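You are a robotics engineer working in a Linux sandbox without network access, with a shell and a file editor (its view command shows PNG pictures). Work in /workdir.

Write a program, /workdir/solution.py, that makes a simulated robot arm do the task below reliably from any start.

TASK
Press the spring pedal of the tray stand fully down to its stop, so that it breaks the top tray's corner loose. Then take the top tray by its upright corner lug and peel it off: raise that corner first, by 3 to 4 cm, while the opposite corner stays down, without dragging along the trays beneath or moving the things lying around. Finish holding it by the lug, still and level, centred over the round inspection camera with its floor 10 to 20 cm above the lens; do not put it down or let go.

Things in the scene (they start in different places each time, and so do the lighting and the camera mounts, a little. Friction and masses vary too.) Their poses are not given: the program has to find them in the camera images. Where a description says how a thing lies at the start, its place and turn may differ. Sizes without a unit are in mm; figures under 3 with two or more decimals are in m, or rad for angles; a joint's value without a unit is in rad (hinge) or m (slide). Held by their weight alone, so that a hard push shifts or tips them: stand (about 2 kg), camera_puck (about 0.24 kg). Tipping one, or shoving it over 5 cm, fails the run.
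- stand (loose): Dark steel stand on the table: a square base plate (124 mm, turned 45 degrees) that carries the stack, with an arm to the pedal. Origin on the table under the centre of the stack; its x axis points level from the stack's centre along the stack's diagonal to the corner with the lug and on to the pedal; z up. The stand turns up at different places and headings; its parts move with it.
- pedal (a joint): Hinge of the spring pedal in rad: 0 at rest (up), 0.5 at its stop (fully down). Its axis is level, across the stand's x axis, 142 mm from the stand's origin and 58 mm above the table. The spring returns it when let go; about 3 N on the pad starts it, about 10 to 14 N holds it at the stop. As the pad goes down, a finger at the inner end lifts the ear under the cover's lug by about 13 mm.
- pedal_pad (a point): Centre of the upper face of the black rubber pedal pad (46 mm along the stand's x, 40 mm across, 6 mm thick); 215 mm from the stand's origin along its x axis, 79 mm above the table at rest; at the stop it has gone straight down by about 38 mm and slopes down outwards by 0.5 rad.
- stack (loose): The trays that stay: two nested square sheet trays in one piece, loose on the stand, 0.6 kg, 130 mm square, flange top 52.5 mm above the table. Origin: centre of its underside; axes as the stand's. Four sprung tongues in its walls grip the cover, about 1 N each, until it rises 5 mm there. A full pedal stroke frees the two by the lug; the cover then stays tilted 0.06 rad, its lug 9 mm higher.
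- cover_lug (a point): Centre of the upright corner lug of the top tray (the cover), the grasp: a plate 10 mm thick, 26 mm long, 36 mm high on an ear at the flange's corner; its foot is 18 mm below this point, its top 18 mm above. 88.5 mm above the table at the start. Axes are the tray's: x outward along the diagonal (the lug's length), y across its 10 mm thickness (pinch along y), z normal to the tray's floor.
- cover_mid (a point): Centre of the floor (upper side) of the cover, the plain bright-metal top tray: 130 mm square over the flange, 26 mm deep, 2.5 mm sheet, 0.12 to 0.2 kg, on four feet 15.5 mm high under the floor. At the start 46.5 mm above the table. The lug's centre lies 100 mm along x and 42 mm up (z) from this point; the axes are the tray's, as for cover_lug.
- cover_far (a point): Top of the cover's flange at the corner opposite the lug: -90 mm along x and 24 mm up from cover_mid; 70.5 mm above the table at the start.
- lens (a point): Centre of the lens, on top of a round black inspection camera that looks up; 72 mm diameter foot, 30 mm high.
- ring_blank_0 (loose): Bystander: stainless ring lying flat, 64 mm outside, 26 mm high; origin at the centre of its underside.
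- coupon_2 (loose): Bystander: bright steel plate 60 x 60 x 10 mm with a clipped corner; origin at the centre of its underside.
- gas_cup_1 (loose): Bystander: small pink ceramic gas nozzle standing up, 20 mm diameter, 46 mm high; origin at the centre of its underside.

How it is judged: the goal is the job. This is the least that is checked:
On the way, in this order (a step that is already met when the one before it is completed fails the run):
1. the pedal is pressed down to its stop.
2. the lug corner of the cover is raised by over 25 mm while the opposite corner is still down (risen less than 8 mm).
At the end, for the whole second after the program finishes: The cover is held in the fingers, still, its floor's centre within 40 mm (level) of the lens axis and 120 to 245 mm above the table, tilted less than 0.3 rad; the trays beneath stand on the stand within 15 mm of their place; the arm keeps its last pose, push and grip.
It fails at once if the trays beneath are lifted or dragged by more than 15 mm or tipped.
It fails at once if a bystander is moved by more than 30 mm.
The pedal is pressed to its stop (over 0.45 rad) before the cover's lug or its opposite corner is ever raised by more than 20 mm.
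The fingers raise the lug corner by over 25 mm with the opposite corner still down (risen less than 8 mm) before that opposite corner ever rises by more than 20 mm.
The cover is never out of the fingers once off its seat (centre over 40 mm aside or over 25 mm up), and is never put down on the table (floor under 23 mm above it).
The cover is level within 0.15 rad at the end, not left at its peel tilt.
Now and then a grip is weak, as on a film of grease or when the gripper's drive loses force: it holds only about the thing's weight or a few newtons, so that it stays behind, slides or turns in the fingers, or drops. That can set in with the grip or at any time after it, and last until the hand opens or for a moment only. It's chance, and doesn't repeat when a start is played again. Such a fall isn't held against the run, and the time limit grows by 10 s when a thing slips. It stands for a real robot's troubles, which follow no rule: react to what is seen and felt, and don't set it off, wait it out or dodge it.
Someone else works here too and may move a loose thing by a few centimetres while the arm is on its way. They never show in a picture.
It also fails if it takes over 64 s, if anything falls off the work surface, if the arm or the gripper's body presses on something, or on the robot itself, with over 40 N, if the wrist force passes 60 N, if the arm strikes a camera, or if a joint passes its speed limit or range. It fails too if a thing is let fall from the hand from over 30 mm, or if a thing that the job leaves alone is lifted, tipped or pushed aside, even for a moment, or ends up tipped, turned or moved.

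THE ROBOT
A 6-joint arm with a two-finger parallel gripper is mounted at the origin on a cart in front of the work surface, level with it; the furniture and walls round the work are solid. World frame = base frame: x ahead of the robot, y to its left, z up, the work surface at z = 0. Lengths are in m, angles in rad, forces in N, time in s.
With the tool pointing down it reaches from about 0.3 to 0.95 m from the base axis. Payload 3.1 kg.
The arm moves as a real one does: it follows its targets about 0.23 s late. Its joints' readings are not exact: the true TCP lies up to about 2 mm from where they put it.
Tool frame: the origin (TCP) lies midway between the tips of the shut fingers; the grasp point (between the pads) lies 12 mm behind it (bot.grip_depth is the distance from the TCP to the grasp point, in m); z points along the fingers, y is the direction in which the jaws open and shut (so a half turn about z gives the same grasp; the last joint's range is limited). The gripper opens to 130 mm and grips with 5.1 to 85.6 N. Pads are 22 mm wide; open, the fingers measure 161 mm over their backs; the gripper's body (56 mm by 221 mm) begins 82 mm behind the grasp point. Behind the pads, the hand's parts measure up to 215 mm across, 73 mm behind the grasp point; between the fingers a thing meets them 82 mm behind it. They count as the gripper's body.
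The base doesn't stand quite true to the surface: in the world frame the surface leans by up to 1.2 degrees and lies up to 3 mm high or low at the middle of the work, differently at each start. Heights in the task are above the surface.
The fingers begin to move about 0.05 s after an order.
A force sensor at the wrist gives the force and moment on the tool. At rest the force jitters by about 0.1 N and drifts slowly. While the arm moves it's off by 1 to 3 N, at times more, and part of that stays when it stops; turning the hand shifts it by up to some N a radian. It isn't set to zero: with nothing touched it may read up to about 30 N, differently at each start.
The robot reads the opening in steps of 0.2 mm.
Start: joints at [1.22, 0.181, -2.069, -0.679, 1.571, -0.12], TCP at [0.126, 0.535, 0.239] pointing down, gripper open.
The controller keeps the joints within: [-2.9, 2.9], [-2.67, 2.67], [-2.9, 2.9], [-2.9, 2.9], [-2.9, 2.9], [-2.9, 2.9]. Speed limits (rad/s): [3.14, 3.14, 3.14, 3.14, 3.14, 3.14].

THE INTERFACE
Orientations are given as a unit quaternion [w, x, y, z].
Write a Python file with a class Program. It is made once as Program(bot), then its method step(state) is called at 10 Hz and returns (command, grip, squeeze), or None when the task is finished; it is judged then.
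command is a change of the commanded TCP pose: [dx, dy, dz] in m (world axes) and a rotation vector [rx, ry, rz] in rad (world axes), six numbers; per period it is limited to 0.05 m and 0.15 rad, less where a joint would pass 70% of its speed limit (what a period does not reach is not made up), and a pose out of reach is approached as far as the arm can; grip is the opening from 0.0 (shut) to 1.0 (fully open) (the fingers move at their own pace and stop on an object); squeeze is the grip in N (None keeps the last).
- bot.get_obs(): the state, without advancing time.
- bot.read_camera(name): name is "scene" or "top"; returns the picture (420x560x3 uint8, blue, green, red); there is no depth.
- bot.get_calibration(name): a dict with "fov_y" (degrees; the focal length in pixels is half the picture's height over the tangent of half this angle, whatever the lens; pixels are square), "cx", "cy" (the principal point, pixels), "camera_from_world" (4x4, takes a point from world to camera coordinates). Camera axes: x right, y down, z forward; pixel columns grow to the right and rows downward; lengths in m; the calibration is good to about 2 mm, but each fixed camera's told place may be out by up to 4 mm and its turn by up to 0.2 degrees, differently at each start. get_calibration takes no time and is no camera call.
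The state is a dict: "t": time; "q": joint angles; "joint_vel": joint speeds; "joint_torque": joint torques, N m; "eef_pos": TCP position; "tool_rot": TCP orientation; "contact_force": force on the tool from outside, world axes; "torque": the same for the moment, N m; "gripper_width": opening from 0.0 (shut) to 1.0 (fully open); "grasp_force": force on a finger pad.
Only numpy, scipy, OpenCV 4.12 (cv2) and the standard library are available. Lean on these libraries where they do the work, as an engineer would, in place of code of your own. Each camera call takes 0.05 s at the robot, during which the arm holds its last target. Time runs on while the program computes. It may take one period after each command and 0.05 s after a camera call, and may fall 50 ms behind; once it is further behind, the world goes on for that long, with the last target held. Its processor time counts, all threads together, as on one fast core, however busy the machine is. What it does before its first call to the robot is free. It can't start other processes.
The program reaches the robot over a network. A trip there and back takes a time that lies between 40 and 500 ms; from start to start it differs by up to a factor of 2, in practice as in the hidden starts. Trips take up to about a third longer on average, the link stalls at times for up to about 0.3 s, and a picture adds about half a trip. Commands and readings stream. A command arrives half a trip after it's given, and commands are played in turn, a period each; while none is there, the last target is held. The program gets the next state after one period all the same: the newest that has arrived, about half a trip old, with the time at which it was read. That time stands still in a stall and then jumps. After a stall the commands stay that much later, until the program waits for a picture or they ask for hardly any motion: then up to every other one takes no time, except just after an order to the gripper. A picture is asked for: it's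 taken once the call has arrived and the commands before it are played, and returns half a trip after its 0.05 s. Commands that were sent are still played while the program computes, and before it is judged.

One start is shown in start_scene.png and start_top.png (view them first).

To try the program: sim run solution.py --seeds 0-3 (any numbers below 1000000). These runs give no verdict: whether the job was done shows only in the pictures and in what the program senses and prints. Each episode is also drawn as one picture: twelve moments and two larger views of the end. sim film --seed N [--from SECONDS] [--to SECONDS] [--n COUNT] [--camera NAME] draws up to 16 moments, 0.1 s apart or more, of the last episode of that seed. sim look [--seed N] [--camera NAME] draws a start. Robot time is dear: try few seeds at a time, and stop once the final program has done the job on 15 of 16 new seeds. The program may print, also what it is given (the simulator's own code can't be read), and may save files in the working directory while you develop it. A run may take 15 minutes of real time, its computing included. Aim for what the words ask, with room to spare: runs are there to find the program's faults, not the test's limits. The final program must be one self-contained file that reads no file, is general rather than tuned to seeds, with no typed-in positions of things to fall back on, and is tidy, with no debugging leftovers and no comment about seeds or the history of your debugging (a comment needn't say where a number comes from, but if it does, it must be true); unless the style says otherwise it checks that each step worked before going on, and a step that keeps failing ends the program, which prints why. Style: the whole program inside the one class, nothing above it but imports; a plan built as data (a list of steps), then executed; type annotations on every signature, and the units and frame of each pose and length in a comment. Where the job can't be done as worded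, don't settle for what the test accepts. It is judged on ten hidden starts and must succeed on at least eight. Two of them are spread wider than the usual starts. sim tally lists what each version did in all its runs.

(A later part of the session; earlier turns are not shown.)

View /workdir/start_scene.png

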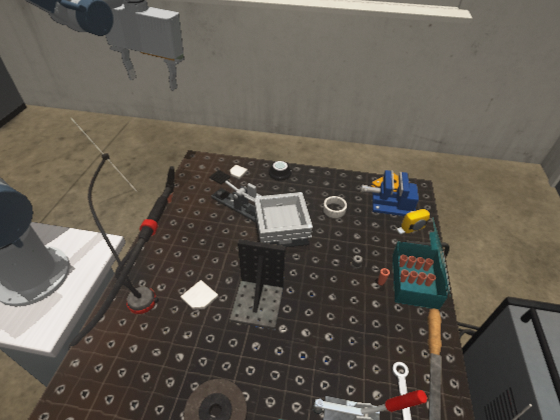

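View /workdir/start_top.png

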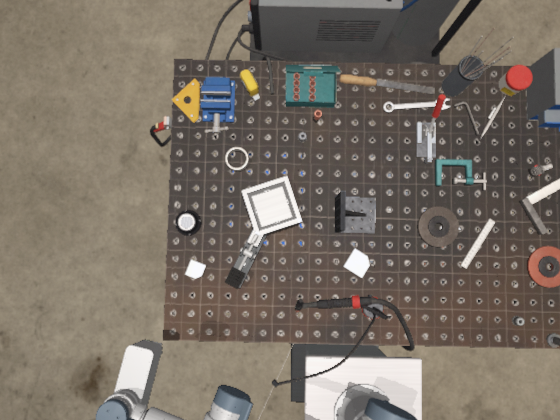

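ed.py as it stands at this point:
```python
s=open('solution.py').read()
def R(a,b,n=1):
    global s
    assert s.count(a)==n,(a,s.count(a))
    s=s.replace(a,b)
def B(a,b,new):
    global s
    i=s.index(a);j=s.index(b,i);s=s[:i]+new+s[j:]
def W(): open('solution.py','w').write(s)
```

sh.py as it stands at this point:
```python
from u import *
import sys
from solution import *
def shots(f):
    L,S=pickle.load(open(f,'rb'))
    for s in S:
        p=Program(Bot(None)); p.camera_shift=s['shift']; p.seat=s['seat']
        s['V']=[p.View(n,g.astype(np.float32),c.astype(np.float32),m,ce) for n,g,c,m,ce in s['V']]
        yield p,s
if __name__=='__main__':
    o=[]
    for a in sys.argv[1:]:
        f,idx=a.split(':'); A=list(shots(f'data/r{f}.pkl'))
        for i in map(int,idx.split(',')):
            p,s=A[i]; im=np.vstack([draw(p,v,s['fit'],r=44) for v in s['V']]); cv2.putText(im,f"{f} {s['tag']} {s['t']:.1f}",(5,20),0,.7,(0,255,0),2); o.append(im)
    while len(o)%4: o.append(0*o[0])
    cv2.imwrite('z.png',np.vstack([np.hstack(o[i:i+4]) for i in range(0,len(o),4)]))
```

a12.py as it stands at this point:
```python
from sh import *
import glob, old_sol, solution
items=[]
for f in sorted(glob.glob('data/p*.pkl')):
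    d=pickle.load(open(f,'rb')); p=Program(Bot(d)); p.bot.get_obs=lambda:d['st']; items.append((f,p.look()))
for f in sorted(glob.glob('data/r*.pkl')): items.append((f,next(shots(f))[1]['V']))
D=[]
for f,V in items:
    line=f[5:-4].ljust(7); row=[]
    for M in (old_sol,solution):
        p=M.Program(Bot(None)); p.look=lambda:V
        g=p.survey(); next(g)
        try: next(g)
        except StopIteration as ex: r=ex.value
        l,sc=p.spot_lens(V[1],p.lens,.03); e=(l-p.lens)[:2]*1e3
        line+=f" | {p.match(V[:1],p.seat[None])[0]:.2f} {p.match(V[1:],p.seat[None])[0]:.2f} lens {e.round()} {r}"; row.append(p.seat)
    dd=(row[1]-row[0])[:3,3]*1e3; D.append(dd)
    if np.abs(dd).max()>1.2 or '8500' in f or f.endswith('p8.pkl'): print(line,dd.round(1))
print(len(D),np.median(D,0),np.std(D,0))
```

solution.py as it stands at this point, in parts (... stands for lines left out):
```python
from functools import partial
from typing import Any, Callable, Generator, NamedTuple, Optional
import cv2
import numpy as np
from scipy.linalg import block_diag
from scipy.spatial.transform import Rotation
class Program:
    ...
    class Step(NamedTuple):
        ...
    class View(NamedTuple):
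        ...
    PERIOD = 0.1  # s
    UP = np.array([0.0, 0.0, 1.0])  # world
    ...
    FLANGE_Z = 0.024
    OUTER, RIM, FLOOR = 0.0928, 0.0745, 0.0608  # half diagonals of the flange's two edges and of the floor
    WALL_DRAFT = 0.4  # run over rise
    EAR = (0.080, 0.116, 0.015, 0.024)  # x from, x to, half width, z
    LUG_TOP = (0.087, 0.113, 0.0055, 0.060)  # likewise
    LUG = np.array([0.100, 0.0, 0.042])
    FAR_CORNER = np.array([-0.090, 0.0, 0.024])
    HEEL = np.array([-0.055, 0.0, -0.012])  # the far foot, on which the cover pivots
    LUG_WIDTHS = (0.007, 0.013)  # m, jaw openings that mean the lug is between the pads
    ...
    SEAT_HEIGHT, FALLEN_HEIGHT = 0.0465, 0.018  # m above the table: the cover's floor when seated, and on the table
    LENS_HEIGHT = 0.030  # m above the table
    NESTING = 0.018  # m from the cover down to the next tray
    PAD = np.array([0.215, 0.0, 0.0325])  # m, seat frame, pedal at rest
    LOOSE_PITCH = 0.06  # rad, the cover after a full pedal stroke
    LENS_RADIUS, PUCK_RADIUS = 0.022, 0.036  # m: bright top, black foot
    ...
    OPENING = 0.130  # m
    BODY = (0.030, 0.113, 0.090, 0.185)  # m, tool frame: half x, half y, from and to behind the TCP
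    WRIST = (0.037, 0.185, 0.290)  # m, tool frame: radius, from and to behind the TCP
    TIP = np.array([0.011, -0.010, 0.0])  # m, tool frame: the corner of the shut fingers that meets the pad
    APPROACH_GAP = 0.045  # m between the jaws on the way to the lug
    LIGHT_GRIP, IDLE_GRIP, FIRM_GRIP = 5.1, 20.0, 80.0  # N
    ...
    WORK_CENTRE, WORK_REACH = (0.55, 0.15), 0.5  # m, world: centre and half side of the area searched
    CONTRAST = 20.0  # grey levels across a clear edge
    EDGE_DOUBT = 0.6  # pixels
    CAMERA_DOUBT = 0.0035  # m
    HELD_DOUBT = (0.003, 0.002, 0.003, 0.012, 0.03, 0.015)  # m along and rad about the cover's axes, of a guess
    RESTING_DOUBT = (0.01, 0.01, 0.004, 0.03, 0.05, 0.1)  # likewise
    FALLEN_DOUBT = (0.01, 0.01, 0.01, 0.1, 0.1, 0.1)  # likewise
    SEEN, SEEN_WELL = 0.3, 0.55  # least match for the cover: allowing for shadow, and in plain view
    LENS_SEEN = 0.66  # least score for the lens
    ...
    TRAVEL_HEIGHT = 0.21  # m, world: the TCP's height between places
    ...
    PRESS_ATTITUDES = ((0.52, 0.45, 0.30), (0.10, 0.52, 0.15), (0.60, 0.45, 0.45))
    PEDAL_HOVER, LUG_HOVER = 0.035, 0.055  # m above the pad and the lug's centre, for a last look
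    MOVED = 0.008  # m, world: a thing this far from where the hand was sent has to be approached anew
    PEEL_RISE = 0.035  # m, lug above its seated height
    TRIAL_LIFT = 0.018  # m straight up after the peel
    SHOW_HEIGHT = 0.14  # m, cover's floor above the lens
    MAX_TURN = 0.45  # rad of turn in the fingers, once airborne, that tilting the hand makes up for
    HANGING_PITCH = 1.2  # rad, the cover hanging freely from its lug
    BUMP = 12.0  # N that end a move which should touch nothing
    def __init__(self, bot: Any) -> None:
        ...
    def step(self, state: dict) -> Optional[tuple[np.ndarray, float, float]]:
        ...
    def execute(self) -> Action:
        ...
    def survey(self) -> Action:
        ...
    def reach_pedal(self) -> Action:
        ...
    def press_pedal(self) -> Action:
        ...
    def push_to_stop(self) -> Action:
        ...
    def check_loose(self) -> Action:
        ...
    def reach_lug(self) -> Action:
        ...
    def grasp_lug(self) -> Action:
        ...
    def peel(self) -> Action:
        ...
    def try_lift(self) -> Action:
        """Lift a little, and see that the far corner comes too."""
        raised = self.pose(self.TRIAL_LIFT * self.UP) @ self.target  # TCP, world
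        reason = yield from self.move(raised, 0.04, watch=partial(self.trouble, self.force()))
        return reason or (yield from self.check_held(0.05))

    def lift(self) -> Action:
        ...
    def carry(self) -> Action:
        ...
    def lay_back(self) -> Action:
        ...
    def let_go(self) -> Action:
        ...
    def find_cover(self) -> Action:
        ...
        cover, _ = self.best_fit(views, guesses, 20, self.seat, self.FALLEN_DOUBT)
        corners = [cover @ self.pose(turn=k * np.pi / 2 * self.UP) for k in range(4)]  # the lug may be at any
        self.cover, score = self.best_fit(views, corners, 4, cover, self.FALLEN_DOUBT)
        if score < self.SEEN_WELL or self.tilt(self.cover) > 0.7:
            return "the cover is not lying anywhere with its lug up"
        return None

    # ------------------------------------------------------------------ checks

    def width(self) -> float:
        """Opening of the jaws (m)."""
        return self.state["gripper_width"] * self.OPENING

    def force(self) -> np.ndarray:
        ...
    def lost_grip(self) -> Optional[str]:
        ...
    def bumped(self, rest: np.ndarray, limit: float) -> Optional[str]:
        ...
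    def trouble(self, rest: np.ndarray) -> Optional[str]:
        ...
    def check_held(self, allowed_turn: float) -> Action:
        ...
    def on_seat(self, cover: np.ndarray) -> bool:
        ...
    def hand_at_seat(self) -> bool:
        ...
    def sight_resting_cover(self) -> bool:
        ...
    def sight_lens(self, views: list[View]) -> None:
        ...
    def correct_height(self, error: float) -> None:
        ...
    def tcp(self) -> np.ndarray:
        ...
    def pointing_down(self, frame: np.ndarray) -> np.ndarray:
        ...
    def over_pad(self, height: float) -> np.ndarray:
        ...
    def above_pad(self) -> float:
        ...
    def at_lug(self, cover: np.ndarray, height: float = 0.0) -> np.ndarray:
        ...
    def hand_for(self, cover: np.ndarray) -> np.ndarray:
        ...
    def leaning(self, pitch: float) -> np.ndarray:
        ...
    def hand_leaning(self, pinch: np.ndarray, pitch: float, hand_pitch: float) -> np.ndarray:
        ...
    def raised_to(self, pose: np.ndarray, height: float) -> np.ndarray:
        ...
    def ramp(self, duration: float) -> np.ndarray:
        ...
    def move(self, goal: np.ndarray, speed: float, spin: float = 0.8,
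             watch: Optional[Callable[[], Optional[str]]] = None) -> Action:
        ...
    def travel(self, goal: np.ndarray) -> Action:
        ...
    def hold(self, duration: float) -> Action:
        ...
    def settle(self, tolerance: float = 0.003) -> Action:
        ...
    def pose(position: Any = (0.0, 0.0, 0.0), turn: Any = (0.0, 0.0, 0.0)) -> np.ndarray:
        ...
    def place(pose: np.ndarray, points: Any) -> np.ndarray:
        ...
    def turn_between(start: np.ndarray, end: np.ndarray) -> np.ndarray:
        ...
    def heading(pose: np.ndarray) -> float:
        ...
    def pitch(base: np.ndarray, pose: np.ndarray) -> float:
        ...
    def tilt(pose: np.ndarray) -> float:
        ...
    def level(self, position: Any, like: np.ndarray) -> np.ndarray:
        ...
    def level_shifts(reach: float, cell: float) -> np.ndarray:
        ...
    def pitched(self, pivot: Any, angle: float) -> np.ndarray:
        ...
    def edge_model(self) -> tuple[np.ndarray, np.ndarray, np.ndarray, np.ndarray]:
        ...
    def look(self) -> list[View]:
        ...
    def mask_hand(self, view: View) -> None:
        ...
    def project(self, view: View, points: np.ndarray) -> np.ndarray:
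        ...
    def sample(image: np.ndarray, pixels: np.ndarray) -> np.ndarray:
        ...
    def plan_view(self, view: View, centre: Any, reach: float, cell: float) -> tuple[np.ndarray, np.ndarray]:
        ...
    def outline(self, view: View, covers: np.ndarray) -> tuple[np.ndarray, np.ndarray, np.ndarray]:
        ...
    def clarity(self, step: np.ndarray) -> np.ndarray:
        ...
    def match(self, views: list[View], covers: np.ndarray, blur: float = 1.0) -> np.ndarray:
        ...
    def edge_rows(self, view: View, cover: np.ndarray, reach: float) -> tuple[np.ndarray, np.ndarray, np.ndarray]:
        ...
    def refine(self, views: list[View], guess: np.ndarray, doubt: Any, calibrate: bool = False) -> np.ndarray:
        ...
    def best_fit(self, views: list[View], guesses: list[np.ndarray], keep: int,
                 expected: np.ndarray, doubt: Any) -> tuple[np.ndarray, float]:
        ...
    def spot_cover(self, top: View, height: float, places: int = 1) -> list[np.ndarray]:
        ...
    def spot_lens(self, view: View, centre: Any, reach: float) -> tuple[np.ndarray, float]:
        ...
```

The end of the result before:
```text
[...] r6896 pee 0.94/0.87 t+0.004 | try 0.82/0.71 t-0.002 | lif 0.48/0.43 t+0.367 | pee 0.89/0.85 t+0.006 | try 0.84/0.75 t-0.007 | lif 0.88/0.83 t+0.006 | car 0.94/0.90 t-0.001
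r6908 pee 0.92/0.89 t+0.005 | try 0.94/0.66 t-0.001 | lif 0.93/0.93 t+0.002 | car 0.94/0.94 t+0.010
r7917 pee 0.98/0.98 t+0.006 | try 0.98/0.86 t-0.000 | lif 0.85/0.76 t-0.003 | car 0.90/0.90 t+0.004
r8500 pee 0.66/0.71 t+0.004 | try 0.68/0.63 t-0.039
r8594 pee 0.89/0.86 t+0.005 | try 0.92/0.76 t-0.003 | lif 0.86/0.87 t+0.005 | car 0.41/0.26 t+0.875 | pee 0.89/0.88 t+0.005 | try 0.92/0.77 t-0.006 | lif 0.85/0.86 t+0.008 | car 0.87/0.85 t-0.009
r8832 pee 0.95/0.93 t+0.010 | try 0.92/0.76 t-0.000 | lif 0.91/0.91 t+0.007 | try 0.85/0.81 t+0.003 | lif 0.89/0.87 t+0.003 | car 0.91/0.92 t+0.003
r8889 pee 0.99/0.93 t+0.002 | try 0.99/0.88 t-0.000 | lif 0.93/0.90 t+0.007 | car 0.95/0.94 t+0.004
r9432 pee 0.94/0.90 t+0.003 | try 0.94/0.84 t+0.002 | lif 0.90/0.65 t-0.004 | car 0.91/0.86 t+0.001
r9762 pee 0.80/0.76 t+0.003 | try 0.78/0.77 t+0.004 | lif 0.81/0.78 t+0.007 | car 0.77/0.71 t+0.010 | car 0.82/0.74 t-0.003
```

```bash
cd /workdir; python - <<'E'
from ed import *
R('SEEN, SEEN_WELL = 0.3, 0.55','SEEN, SEEN_WELL = 0.42, 0.58')
R("# least match for the cover: allowing for shadow, and in plain view","# least match for the cover: near where it is expected, and anywhere else")
R('turned > self.MAX_TURN else','turned > 0.1 else')
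W()
E
awk 'length>120{print NR": "length}' solution.py; python mkdev.py; sim run dev.py --seeds 510; python mkdev.py "('lift',9,999,0.0)"; sim run dev.py --seeds 12;  python mkdev.py "('carry',14,4,0.12)"; sim run dev.py --seeds 10
```

```text
seed 510: ran (32.88 s, 1.81 s of it while the program computed)
  peaks (forces smoothed over 0.04 s; joint_speed as a share of its limit): {'wrist_N': 18.47, 'joint_speed': 0.2}
  printed:
    /workdir/data/r8500.pkl
    Pedal at its stop: 43 mm down, 17 N on the pad.
    Peeled: the lug corner rose by 34 mm, the far one by -10 mm.
    Holding the cover 139 mm over the lens, 1 mm from the aim, tilted 0.008 rad.
    survey@0.0 Lt0.91/654 reach pedal@0.4 [m0.78 p-0.011 lug-1 far1 d0.2] Lt0.91/0 Ls0.88/2 press pedal@4.3 dz1.5 check cover loose@15.0 [m0.75 p0.058 lug9 far-2 d3.3] Lt0.63/2 Ls0.87/2 grasp lug@18.0 [m0.75 p0.053 lug8 far-2 d0.1] Lt0.68/4 Ls0.87/3 peel@22.4 [m0.81 p0.237 lug34 far-10 d2.0] Lt0.90/0 Ls0.84/4 try lift@25.1 [m0.78 p0.237 lug52 far7 d0.5] Lt0.90/0 Ls0.86/0 lift@26.7 [m0.72 p0.028 lug127 far122 d1.7] Lt0.63/2 Ls0.35/81 carry@29.0 [m0.63 p0.009 lug124 far122 d2.0] Lt0.31/60 Ls0.88/3
seed 510 drawn, picture: /workdir/pics/film_107_510.png
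1 run
seed 12: ran (53.29 s, 2.81 s of it while the program computed)
  peaks (forces smoothed over 0.04 s; joint_speed as a share of its limit): {'wrist_N': 19.1, 'joint_speed': 0.23}
  printed:
    /workdir/data/r6896.pkl
    Pedal at its stop: 38 mm down, 18 N on the pad.
    Peeled: the lug corner rose by 35 mm, the far one by -9 mm.
    26.6 s: 'lift' failed: the cover's top is hardly to be seen, so it is taken to hang down from the fingers
    Peeled: the lug corner rose by 36 mm, the far one by -9 mm.
    Holding the cover 139 mm over the lens, 5 mm from the aim, tilted 0.002 rad.
    survey@0.0 Lt0.91/698 reach pedal@0.3 [m0.91 p-0.017 lug-1 far2 d0.4] Lt0.91/0 Ls0.81/2 press pedal@3.7 dz0.6 check cover loose@12.9 [m0.94 p0.056 lug9 far-1 d3.4] Lt0.48/4 Ls0.81/0 grasp lug@16.0 [m0.97 p0.054 lug9 far-1 d0.0] Lt0.45/4 Ls0.81/2 peel@20.1 [m0.91 p0.234 lug35 far-9 d1.3] Lt0.78/6 Ls0.83/0 try lift@22.8 [m0.83 p0.237 lug53 far9 d0.2] Lt0.75/6 Ls0.74/2 lift@24.4 [m0.48 p0.384 lug117 far46 d43.7] lay back@26.6 let go@35.8 [m0.97 p0.053 lug9 far-1 d1.6] Lt0.46/2 Ls0.81/4 reach lug@37.8 [m0.96 p0.052 lug9 far-1 d0.0] Lt0.44/7 Ls0.81/0 grasp lug@38.9 [m0.96 p0.054 lug9 far-1 d0.1] Lt0.46/4 Ls0.81/0 peel@42.6 [m0.93 p0.239 lug36 far-9 d1.3] Lt0.81/4 Ls0.83/2 try lift@45.3 [m0.83 p0.240 lug54 far9 d0.2] Lt0.78/6 Ls0.74/2 lift@46.9 [m0.89 p0.019 lug124 far121 d1.1] Lt0.44/23 Ls0.42/69 carry@49.4 [m0.94 p0.016 lug125 far121 d1.1] Lt0.40/46 Ls0.81/6
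seed 12 drawn, picture: /workdir/pics/film_108_12.png
1 run
seed 10: ran (39.19 s, 3.79 s of it while the program computed)
  peaks (forces smoothed over 0.04 s; joint_speed as a share of its limit): {'wrist_N': 19.34, 'joint_speed': 0.28}
  printed:
    /workdir/data/r6844.pkl
    Pedal at its stop: 40 mm down, 18 N on the pad.
    Peeled: the lug corner rose by 35 mm, the far one by -11 mm.
    30.8 s: 'carry' failed: the jaws are 0.5 mm apart, not on the lug
    31.1 s: 'lay back' failed: the jaws are 0.5 mm apart, not on the lug
    32.2 s: 'let go' failed: the cover has left the fingers away from its seat
    35.0 s: 'find cover' failed: the cover is not lying anywhere with its lug up
    36.7 s: 'find cover' failed: the cover is not lying anywhere with its lug up
    Giving up: 'find cover' failed 2 times.
    survey@0.0 Lt0.93/640 reach pedal@0.4 [m0.91 p0.002 lug0 far-0 d0.2] Lt0.74/6 Ls0.89/6 press pedal@4.2 dz1.5 check cover loose@14.2 [m0.91 p0.062 lug9 far-2 d2.0] Lt0.92/4 Ls0.77/4 grasp lug@17.5 [m0.91 p0.066 lug10 far-3 d0.1] Lt0.92/0 Ls0.41/3 peel@21.5 [m0.87 p0.247 lug35 far-11 d3.7] Lt0.93/2 Ls0.32/62 try lift@24.2 [m0.86 p0.242 lug53 far8 d0.4] Lt0.93/0 Ls0.35/32 lift@25.9 [m0.82 p0.005 lug124 far124 d0.9] Lt0.91/2 Ls0.59/6 carry@28.3 lay back@30.8 let go@31.1 find cover@32.2 [m0.00 p0.083 lug-1 far-17 d9.2] [m0.00 p0.017 lug-16 far-19 d9.1] find cover@35.0 [m0.00 p0.082 lug-1 far-17 d9.3] [m0.00 p0.015 lug-16 far-19 d9.1]
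seed 10 drawn, picture: /workdir/pics/film_109_10.png
1 run
```

```bash
cd /workdir; python - <<'E'
from sh import *
p,s=list(shots('data/r6844.pkl'))[-1]
cv2.imwrite('z.png',np.hstack([cv2.resize(s['V'][0].grey[130:310,130:330].astype(np.uint8),None,fx=4,fy=4,interpolation=cv2.INTER_CUBIC),cv2.resize(s['V'][1].grey[100:280,170:370].astype(np.uint8),None,fx=4,fy=4,interpolation=cv2.INTER_CUBIC)]))
E
```

View /workdir/z.png

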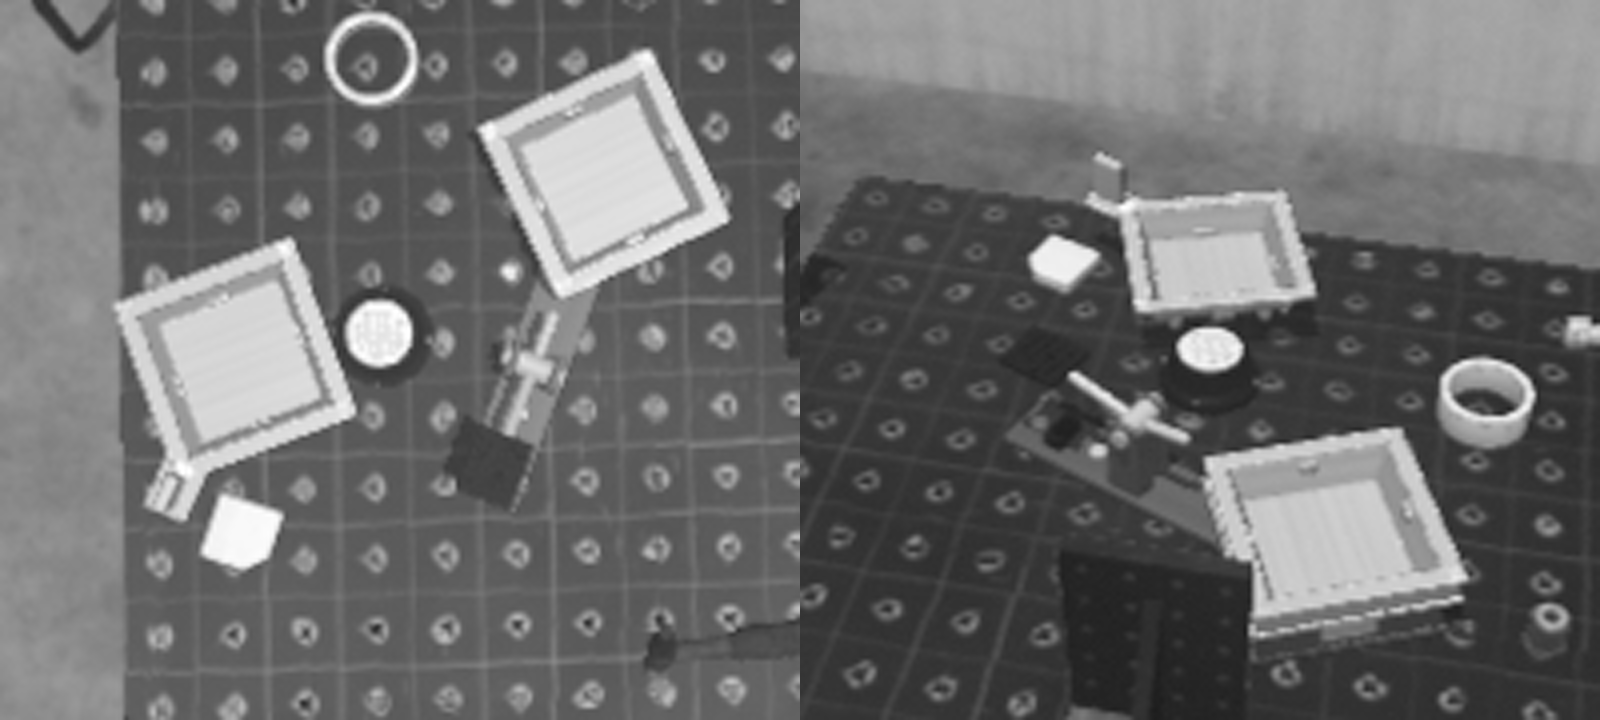

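```bash
cd /workdir; cp solution.py old_sol.py; python - <<'E'
from ed import *
R('(0.55, 0.15), 0.5','(0.55, 0.25), 0.5')
B('        spots = [spot for height','        corners = [cover @','''        found = []  # cover (world) and match; on and off the stand apart, so that the stack cannot crowd the rest out
        for height, on_stand in ((self.FALLEN_HEIGHT + 0.012, False), (self.SEAT_HEIGHT + self.NESTING, True)):
            spots = [spot for spot in self.spot_cover(views[0], table + height, 3)
                     if (np.linalg.norm((spot - self.seat)[:2, 3]) < 0.1) == on_stand][:12]  # world
            if spots:
                guesses = [spot @ lie for spot in spots for lie in lies]
                found.append(self.best_fit(views, guesses, 12, self.seat, self.FALLEN_DOUBT))
        cover = found[np.argmax([score for _, score in found])][0]
''')
W()
E
python a12.py | tail -3; cat > a13.py <<'E'
from sh import *
for f in ('6844','8832'):
    for p,s in shots(f'data/r{f}.pkl'):
        if s['tag']!='find cover': continue
        p.look=lambda:s['V']; p.travel=lambda h:iter(())
        try: next(p.find_cover())
        except StopIteration as e: print(f,e.value,p.cover[:3,3].round(3),np.degrees(p.heading(p.cover)).round(),round(p.tilt(p.cover),2),p.match(s['V'],p.cover[None]))
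E
python a13.py; python mkdev.py "('carry',14,4,0.12)"; sim run dev.py --seeds 10;  python mkdev.py "('carry',9,4,0.12)"; sim run dev.py --seeds 4
```

```text
p8      | 0.84 0.67 lens [-2.  4.] None | 0.84 0.67 lens [-2.  4.] None [ 0.  0. -0.]
r8500   | 0.85 0.65 lens [ 0. -2.] None | 0.85 0.65 lens [ 0. -2.] None [ 0.  0. -0.]
58 [ 1.11022302e-13 -5.68989300e-13  1.48145385e-12] [1.32792201e-12 6.46967433e-12 1.07485833e-11]
6844 None [0.502 0.47  0.027] 154.0 0.01 [0.98087088]
6844 None [0.502 0.47  0.027] 154.0 0.01 [0.98106318]
8832 None [0.567 0.324 0.062] 175.0 0.37 [0.75086889]
seed 10: ran (66.08 s, 4.59 s of it while the program computed)
  peaks (forces smoothed over 0.04 s; joint_speed as a share of its limit): {'wrist_N': 19.67, 'joint_speed': 0.27}
  printed:
    /workdir/data/r6844.pkl
    Pedal at its stop: 40 mm down, 18 N on the pad.
    Peeled: the lug corner rose by 35 mm, the far one by -11 mm.
    26.0 s: 'try lift' failed: the cover has turned by 0.05 rad in the fingers
    Peeled: the lug corner rose by 35 mm, the far one by -11 mm.
    46.1 s: 'carry' failed: the jaws are 0.5 mm apart, not on the lug
    46.4 s: 'lay back' failed: the jaws are 0.5 mm apart, not on the lug
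    47.6 s: 'let go' failed: the cover has left the fingers away from its seat
    Holding the cover 139 mm over the lens, 2 mm from the aim, tilted 0.004 rad.
    survey@0.0 Lt0.93/640 reach pedal@0.4 [m0.91 p0.002 lug0 far-0 d0.2] Lt0.74/6 Ls0.89/6 press pedal@4.2 dz1.5 check cover loose@14.1 [m0.92 p0.063 lug9 far-3 d2.1] Lt0.92/4 Ls0.77/4 grasp lug@17.4 [m0.91 p0.067 lug10 far-3 d0.1] Lt0.92/0 Ls0.41/3 peel@21.6 [m0.86 p0.249 lug35 far-11 d4.6] Lt0.93/2 Ls0.33/62 try lift@24.4 [m0.84 p0.300 lug53 far-3 d6.8] Lt0.93/0 Ls0.36/34 lay back@26.0 let go@29.4 [m0.91 p0.063 lug9 far-3 d1.2] Lt0.92/2 Ls0.80/6 reach lug@31.6 [m0.90 p0.064 lug9 far-3 d0.1] Lt0.92/0 Ls0.78/6 grasp lug@33.0 [m0.90 p0.067 lug9 far-3 d0.1] Lt0.93/0 Ls0.39/3 peel@36.8 [m0.87 p0.250 lug35 far-11 d3.4] Lt0.93/2 Ls0.33/59 try lift@39.6 [m0.85 p0.251 lug54 far7 d0.7] Lt0.93/0 Ls0.38/34 lift@41.2 [m0.82 p-0.003 lug123 far124 d1.2] Lt0.91/2 Ls0.61/7 carry@43.6 lay back@46.1 let go@46.4 find cover@47.6 [m0.90 p0.030 lug-21 far-25 d255.8] [m0.72 p-0.213 lug-24 far16 d7.4] [m0.89 p0.015 lug-24 far-25 d1.2] reach lug@50.2 [m0.86 p0.006 lug-25 far-25 d0.5] Lt0.47/10 Ls0.77/6 grasp lug@54.3 [m0.91 p0.010 lug-24 far-25 d0.3] Lt0.48/8 Ls0.76/0 peel@58.6 try lift@58.6 [m0.90 p0.009 lug-7 far-7 d3.2] Lt0.52/7 Ls0.87/4 lift@60.1 [m0.77 p0.014 lug125 far124 d0.9] Lt0.71/6 Ls0.87/2 carry@63.0 [m0.86 p-0.003 lug122 far123 d1.5] Lt0.38/62 Ls0.90/0
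seed 10 drawn, picture: /workdir/pics/film_110_10.png
1 run
seed 4: ran (49.53 s, 2.95 s of it while the program computed)
  peaks (forces smoothed over 0.04 s; joint_speed as a share of its limit): {'wrist_N': 17.52, 'joint_speed': 0.33}
  printed:
    /workdir/data/r5297.pkl
    Pedal at its stop: 40 mm down, 16 N on the pad.
    Peeled: the lug corner rose by 35 mm, the far one by -10 mm.
    29.2 s: 'carry' failed: the jaws are 0.5 mm apart, not on the lug
    29.5 s: 'lay back' failed: the jaws are 0.5 mm apart, not on the lug
    30.7 s: 'let go' failed: the cover has left the fingers away from its seat
    Holding the cover 140 mm over the lens, 1 mm from the aim, tilted 0.003 rad.
    survey@0.0 Lt0.91/700 reach pedal@0.3 [m0.93 p-0.005 lug-0 far1 d0.2] Lt0.91/0 Ls0.86/3 press pedal@3.9 dz2.9 check cover loose@13.7 [m0.96 p0.058 lug9 far-2 d2.4] Lt0.55/3 Ls0.86/3 grasp lug@16.9 [m0.94 p0.062 lug10 far-2 d0.2] Lt0.58/0 Ls0.86/0 peel@20.9 [m0.95 p0.239 lug35 far-10 d0.9] Lt0.90/2 Ls0.86/0 try lift@23.5 [m0.94 p0.238 lug52 far8 d0.5] Lt0.90/0 Ls0.88/2 lift@25.0 [m0.92 p0.019 lug126 far122 d0.8] Lt0.41/40 Ls0.36/85 carry@27.3 lay back@29.2 let go@29.5 find cover@30.7 [m0.79 p-0.393 lug-51 far23 d108.0] [m0.71 p0.296 lug34 far-20 d8.3] [m0.79 p-0.394 lug-51 far23 d0.1] reach lug@33.4 [m0.78 p-0.395 lug-52 far23 d0.0] Lt0.60/6 Ls0.51/10 grasp lug@38.4 [m0.78 p-0.396 lug-52 far23 d0.3] Lt0.59/6 Ls0.51/10 peel@42.1 try lift@42.1 [m0.84 p-0.387 lug-33 far41 d1.6] Lt0.58/8 Ls0.44/42 lift@43.5 [m0.89 p0.002 lug123 far123 d1.3] Lt0.38/46 Ls0.87/6 carry@46.5 [m0.93 p0.001 lug124 far124 d1.2] Lt0.41/50 Ls0.89/0
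seed 4 drawn, picture: /workdir/pics/film_111_4.png
1 run
```

```bash
cd /workdir; python - <<'E'
from ed import *
B('        found = []  # cover (world) and match','    # ------------------------------------------------------------------ checks','''        # Off the stand first: on it, the bare stack looks much like the cover.
        for height, on_stand in ((self.FALLEN_HEIGHT + 0.012, False), (self.SEAT_HEIGHT + self.NESTING, True)):
            spots = [spot for spot in self.spot_cover(views[0], table + height, 3)
                     if (np.linalg.norm((spot - self.seat)[:2, 3]) < 0.1) == on_stand][:12]  # world
            if not spots:
                continue
            guesses = [spot @ lie for spot in spots for lie in lies]
            cover, _ = self.best_fit(views, guesses, 12, self.seat if on_stand else spots[0], self.FALLEN_DOUBT)
            corners = [cover @ self.pose(turn=k * np.pi / 2 * self.UP) for k in range(4)]  # the lug may be at any
            self.cover, score = self.best_fit(views, corners, 4, cover, self.FALLEN_DOUBT)
            if score > self.SEEN_WELL and self.tilt(self.cover) < 0.7:
                return None
        return "the cover is not lying anywhere with its lug up"

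''')
R('self.check_held(0.05)','self.check_held(0.035)')
W()
E
sed -i "s/('6844','8832')/('6844','8832','5297')/; s/        try: next/        bf=p.best_fit\n        def b2(*a,bf=bf):\n            r=bf(*a); print('  ',round(r[1],2),end=''); return r\n        p.best_fit=b2\n        try: next/" a13.py; python a13.py; awk 'length>120{print NR": "length}' solution.py
```

```text
   0.89   0.896844 None [0.536 0.454 0.026] -167.0 0.02 [0.88562396]
   0.33   0.32   0.74   0.758832 None [0.567 0.324 0.062] 175.0 0.37 [0.75086889]
   0.79   0.795297 None [0.543 0.372 0.043] 148.0 0.44 [0.78887053]
```

```bash
cd /workdir; sim run solution.py --seeds 600-607 | grep -v -e drawn -e printed; sim run solution.py --seeds 608-615 | grep -v -e drawn -e printed; python - <<'E'
import cv2,glob,numpy as np
o=[]
for s in range(600,616):
    im=cv2.imread(sorted(glob.glob(f'pics/film_*_{s}.png'))[0]); a=im[675:]
    t=np.hstack([a[110:330,110:370],a[70:290,790:1000]]); cv2.putText(t,str(s),(3,16),0,.6,(0,255,0),2); o.append(t)
cv2.imwrite('z2.png',np.vstack([np.hstack(o[i:i+4]) for i in range(0,16,4)]))
E
```

View /workdir/z2.png

```text
seed 600: ran (34.47 s, 1.66 s of it while the program computed)
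  peaks (forces smoothed over 0.04 s; joint_speed as a share of its limit): {'wrist_N': 20.46, 'joint_speed': 0.25}
    Pedal at its stop: 42 mm down, 18 N on the pad.
    Peeled: the lug corner rose by 35 mm, the far one by -10 mm.
    Holding the cover 138 mm over the lens, 4 mm from the aim, tilted 0.006 rad.
seed 601: ran (46.83 s, 3.18 s of it while the program computed)
  peaks (forces smoothed over 0.04 s; joint_speed as a share of its limit): {'wrist_N': 19.97, 'joint_speed': 0.21}
    Pedal at its stop: 40 mm down, 17 N on the pad.
    Peeled: the lug corner rose by 35 mm, the far one by -9 mm.
    25.8 s: 'try lift' failed: the cover has turned by 0.06 rad in the fingers
    Peeled: the lug corner rose by 35 mm, the far one by -9 mm.
    Holding the cover 138 mm over the lens, 2 mm from the aim, tilted 0.011 rad.
seed 602: ran (31.3 s, 1.81 s of it while the program computed)
  peaks (forces smoothed over 0.04 s; joint_speed as a share of its limit): {'wrist_N': 21.98, 'joint_speed': 0.2}
    Pedal at its stop: 41 mm down, 19 N on the pad.
    Peeled: the lug corner rose by 35 mm, the far one by -9 mm.
    Holding the cover 141 mm over the lens, 4 mm from the aim, tilted 0.004 rad.
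seed 603: ran (32.39 s, 1.83 s of it while the program computed)
  peaks (forces smoothed over 0.04 s; joint_speed as a share of its limit): {'wrist_N': 23.36, 'joint_speed': 0.23}
    Pedal at its stop: 39 mm down, 20 N on the pad.
    Peeled: the lug corner rose by 36 mm, the far one by -10 mm.
    Holding the cover 140 mm over the lens, 4 mm from the aim, tilted 0.003 rad.
seed 604: ran (31.52 s, 1.71 s of it while the program computed)
  peaks (forces smoothed over 0.04 s; joint_speed as a share of its limit): {'wrist_N': 22.67, 'joint_speed': 0.2}
    Pedal at its stop: 38 mm down, 20 N on the pad.
    Peeled: the lug corner rose by 36 mm, the far one by -10 mm.
    Holding the cover 139 mm over the lens, 3 mm from the aim, tilted 0.002 rad.
seed 605: ran (31.42 s, 1.75 s of it while the program computed)
  peaks (forces smoothed over 0.04 s; joint_speed as a share of its limit): {'wrist_N': 20.05, 'joint_speed': 0.19}
    Pedal at its stop: 38 mm down, 18 N on the pad.
    Peeled: the lug corner rose by 34 mm, the far one by -10 mm.
    Holding the cover 140 mm over the lens, 9 mm from the aim, tilted 0.009 rad.
seed 606: ran (31.91 s, 1.82 s of it while the program computed)
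  peaks (forces smoothed over 0.04 s; joint_speed as a share of its limit): {'wrist_N': 22.03, 'joint_speed': 0.2}; upsets: ['camera_puck was moved 31 mm at 2.7 s']
    Pedal at its stop: 40 mm down, 19 N on the pad.
    Peeled: the lug corner rose by 35 mm, the far one by -9 mm.
    Holding the cover 140 mm over the lens, 5 mm from the aim, tilted 0.006 rad.
seed 607: ran (31.01 s, 1.29 s of it while the program computed)
  peaks (forces smoothed over 0.04 s; joint_speed as a share of its limit): {'wrist_N': 19.38, 'joint_speed': 0.2}; upsets: ['camera_puck was moved 21 mm at 1.9 s']
    Pedal at its stop: 40 mm down, 18 N on the pad.
    Peeled: the lug corner rose by 35 mm, the far one by -10 mm.
    Holding the cover 140 mm over the lens, 4 mm from the aim, tilted 0.011 rad.
8 run
seed 608: ran (30.1 s, 1.61 s of it while the program computed)
  peaks (forces smoothed over 0.04 s; joint_speed as a share of its limit): {'wrist_N': 19.02, 'joint_speed': 0.22}; upsets: ['camera_puck was moved 16 mm at 2.6 s']
    Pedal at its stop: 39 mm down, 18 N on the pad.
    Peeled: the lug corner rose by 35 mm, the far one by -10 mm.
    Holding the cover 141 mm over the lens, 4 mm from the aim, tilted 0.005 rad.
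seed 609: ran (32.34 s, 1.69 s of it while the program computed)
  peaks (forces smoothed over 0.04 s; joint_speed as a share of its limit): {'wrist_N': 21.07, 'joint_speed': 0.2}; upsets: ['camera_puck was moved 28 mm at 3.2 s']
    Pedal at its stop: 38 mm down, 18 N on the pad.
    Peeled: the lug corner rose by 36 mm, the far one by -9 mm.
    Holding the cover 139 mm over the lens, 3 mm from the aim, tilted 0.013 rad.
seed 610: ran (31.27 s, 1.53 s of it while the program computed)
  peaks (forces smoothed over 0.04 s; joint_speed as a share of its limit): {'wrist_N': 19.49, 'joint_speed': 0.2}
    Pedal at its stop: 39 mm down, 18 N on the pad.
    Peeled: the lug corner rose by 34 mm, the far one by -9 mm.
    Holding the cover 140 mm over the lens, 1 mm from the aim, tilted 0.001 rad.
seed 611: ran (31.76 s, 1.53 s of it while the program computed)
  peaks (forces smoothed over 0.04 s; joint_speed as a share of its limit): {'wrist_N': 19.37, 'joint_speed': 0.19}
    Pedal at its stop: 38 mm down, 17 N on the pad.
    Peeled: the lug corner rose by 35 mm, the far one by -10 mm.
    Holding the cover 141 mm over the lens, 3 mm from the aim, tilted 0.006 rad.
seed 612: ran (46.38 s, 3.53 s of it while the program computed)
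  peaks (forces smoothed over 0.04 s; joint_speed as a share of its limit): {'wrist_N': 22.72, 'joint_speed': 0.21}
    Pedal at its stop: 38 mm down, 21 N on the pad.
    Peeled: the lug corner rose by 35 mm, the far one by -10 mm.
    24.7 s: 'try lift' failed: the cover has turned by 0.06 rad in the fingers
    Peeled: the lug corner rose by 35 mm, the far one by -10 mm.
    Holding the cover 140 mm over the lens, 3 mm from the aim, tilted 0.005 rad.
seed 613: ran (31.06 s, 1.88 s of it while the program computed)
  peaks (forces smoothed over 0.04 s; joint_speed as a share of its limit): {'wrist_N': 23.52, 'joint_speed': 0.23}
    Pedal at its stop: 37 mm down, 20 N on the pad.
    Peeled: the lug corner rose by 35 mm, the far one by -9 mm.
    Holding the cover 140 mm over the lens, 4 mm from the aim, tilted 0.011 rad.
seed 614: ran (32.96 s, 1.6 s of it while the program computed)
  peaks (forces smoothed over 0.04 s; joint_speed as a share of its limit): {'wrist_N': 20.64, 'joint_speed': 0.23}
    Pedal at its stop: 41 mm down, 18 N on the pad.
    Peeled: the lug corner rose by 35 mm, the far one by -9 mm.
    Holding the cover 140 mm over the lens, 3 mm from the aim, tilted 0.003 rad.
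seed 615: ran (33.28 s, 1.99 s of it while the program computed)
  peaks (forces smoothed over 0.04 s; joint_speed as a share of its limit): {'wrist_N': 20.18, 'joint_speed': 0.21}; upsets: ['camera_puck was moved 25 mm at 2.3 s']
    Pedal at its stop: 40 mm down, 19 N on the pad.
    Peeled: the lug corner rose by 36 mm, the far one by -10 mm.
    Holding the cover 140 mm over the lens, 3 mm from the aim, tilted 0.006 rad.
8 run
```

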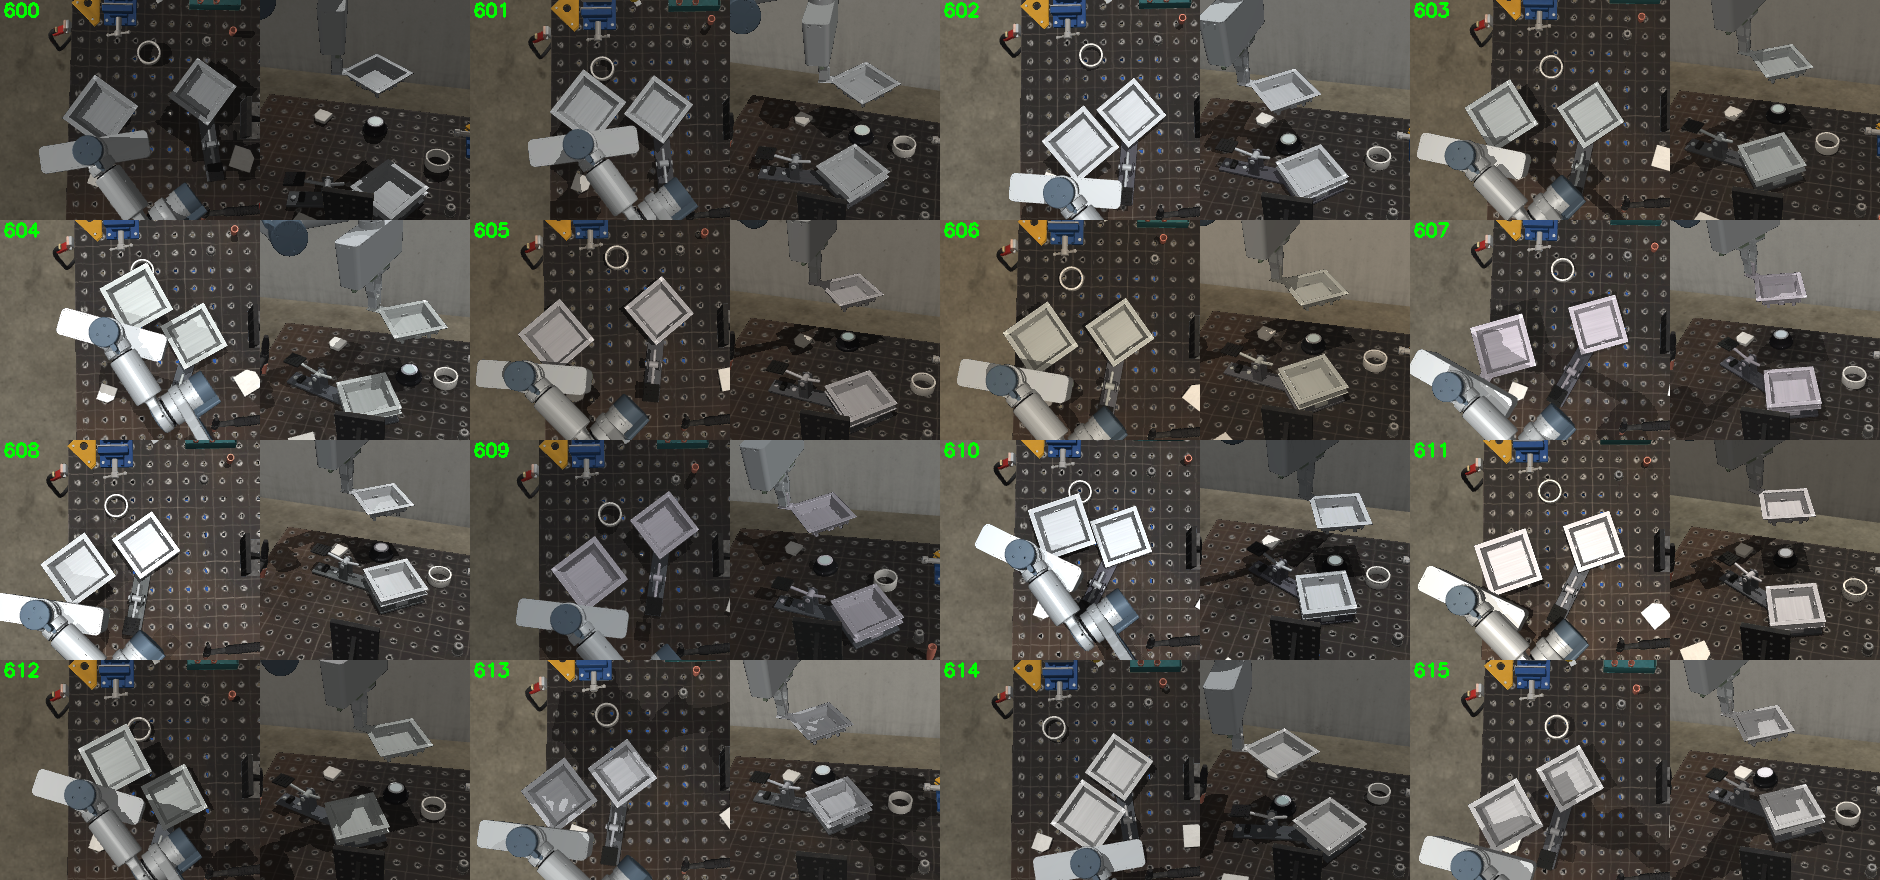

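```bash
cd /workdir; python - <<'E'
import ast
t=ast.parse(open('solution.py').read())
print([type(n).__name__ for n in t.body])
print('unannotated:',[f.name for f in ast.walk(t) if isinstance(f,ast.FunctionDef) and (f.returns is None or any(a.annotation is None and a.arg!='self' for a in f.args.args))])
E
grep -nE "seed|open\(|pickle|lambda" solution.py; sim tally | tail -8; mkdir -p scratch; mv a*.py dev.py ed.py exp1.* head.txt consts0.txt vision.txt vis0.py mkdev.py old_sol.py pl.py probe.py sh.py st.py st2.py u.py o.txt z*.png m_*.png data scratch/; ls
```

```text
['ImportFrom', 'ImportFrom', 'Import', 'Import', 'ImportFrom', 'ImportFrom', 'ClassDef']
unannotated: []
version 21, solution.py: 16 runs, on seeds 500-515; peak wrist force 24 N, highest fall 0 mm, largest shift of a thing to be left alone 4 mm
version 22, dev.py: 2 runs, on seeds 502,510; peak wrist force 22 N, highest fall 0 mm, largest shift of a thing to be left alone 3 mm
version 23, dev.py: 1 runs, on seeds 510; peak wrist force 18 N, highest fall 0 mm, largest shift of a thing to be left alone 2 mm
version 24, dev.py: 1 runs, on seeds 12; peak wrist force 19 N, highest fall 0 mm, largest shift of a thing to be left alone 2 mm
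version 25, dev.py: 1 runs, on seeds 10; peak wrist force 19 N, highest fall 95 mm, largest shift of a thing to be left alone 3 mm
version 26, dev.py: 1 runs, on seeds 10; peak wrist force 20 N, highest fall 85 mm, largest shift of a thing to be left alone 3 mm
version 27, dev.py: 1 runs, on seeds 4; peak wrist force 18 N, highest fall 50 mm, largest shift of a thing to be left alone 2 mm
version 28, solution.py as it stands: 16 runs, on seeds 600-615; peak wrist force 24 N, highest fall 0 mm, largest shift of a thing to be left alone 3 mm
pics
scratch
solution.py
start_scene.png
start_top.png
```

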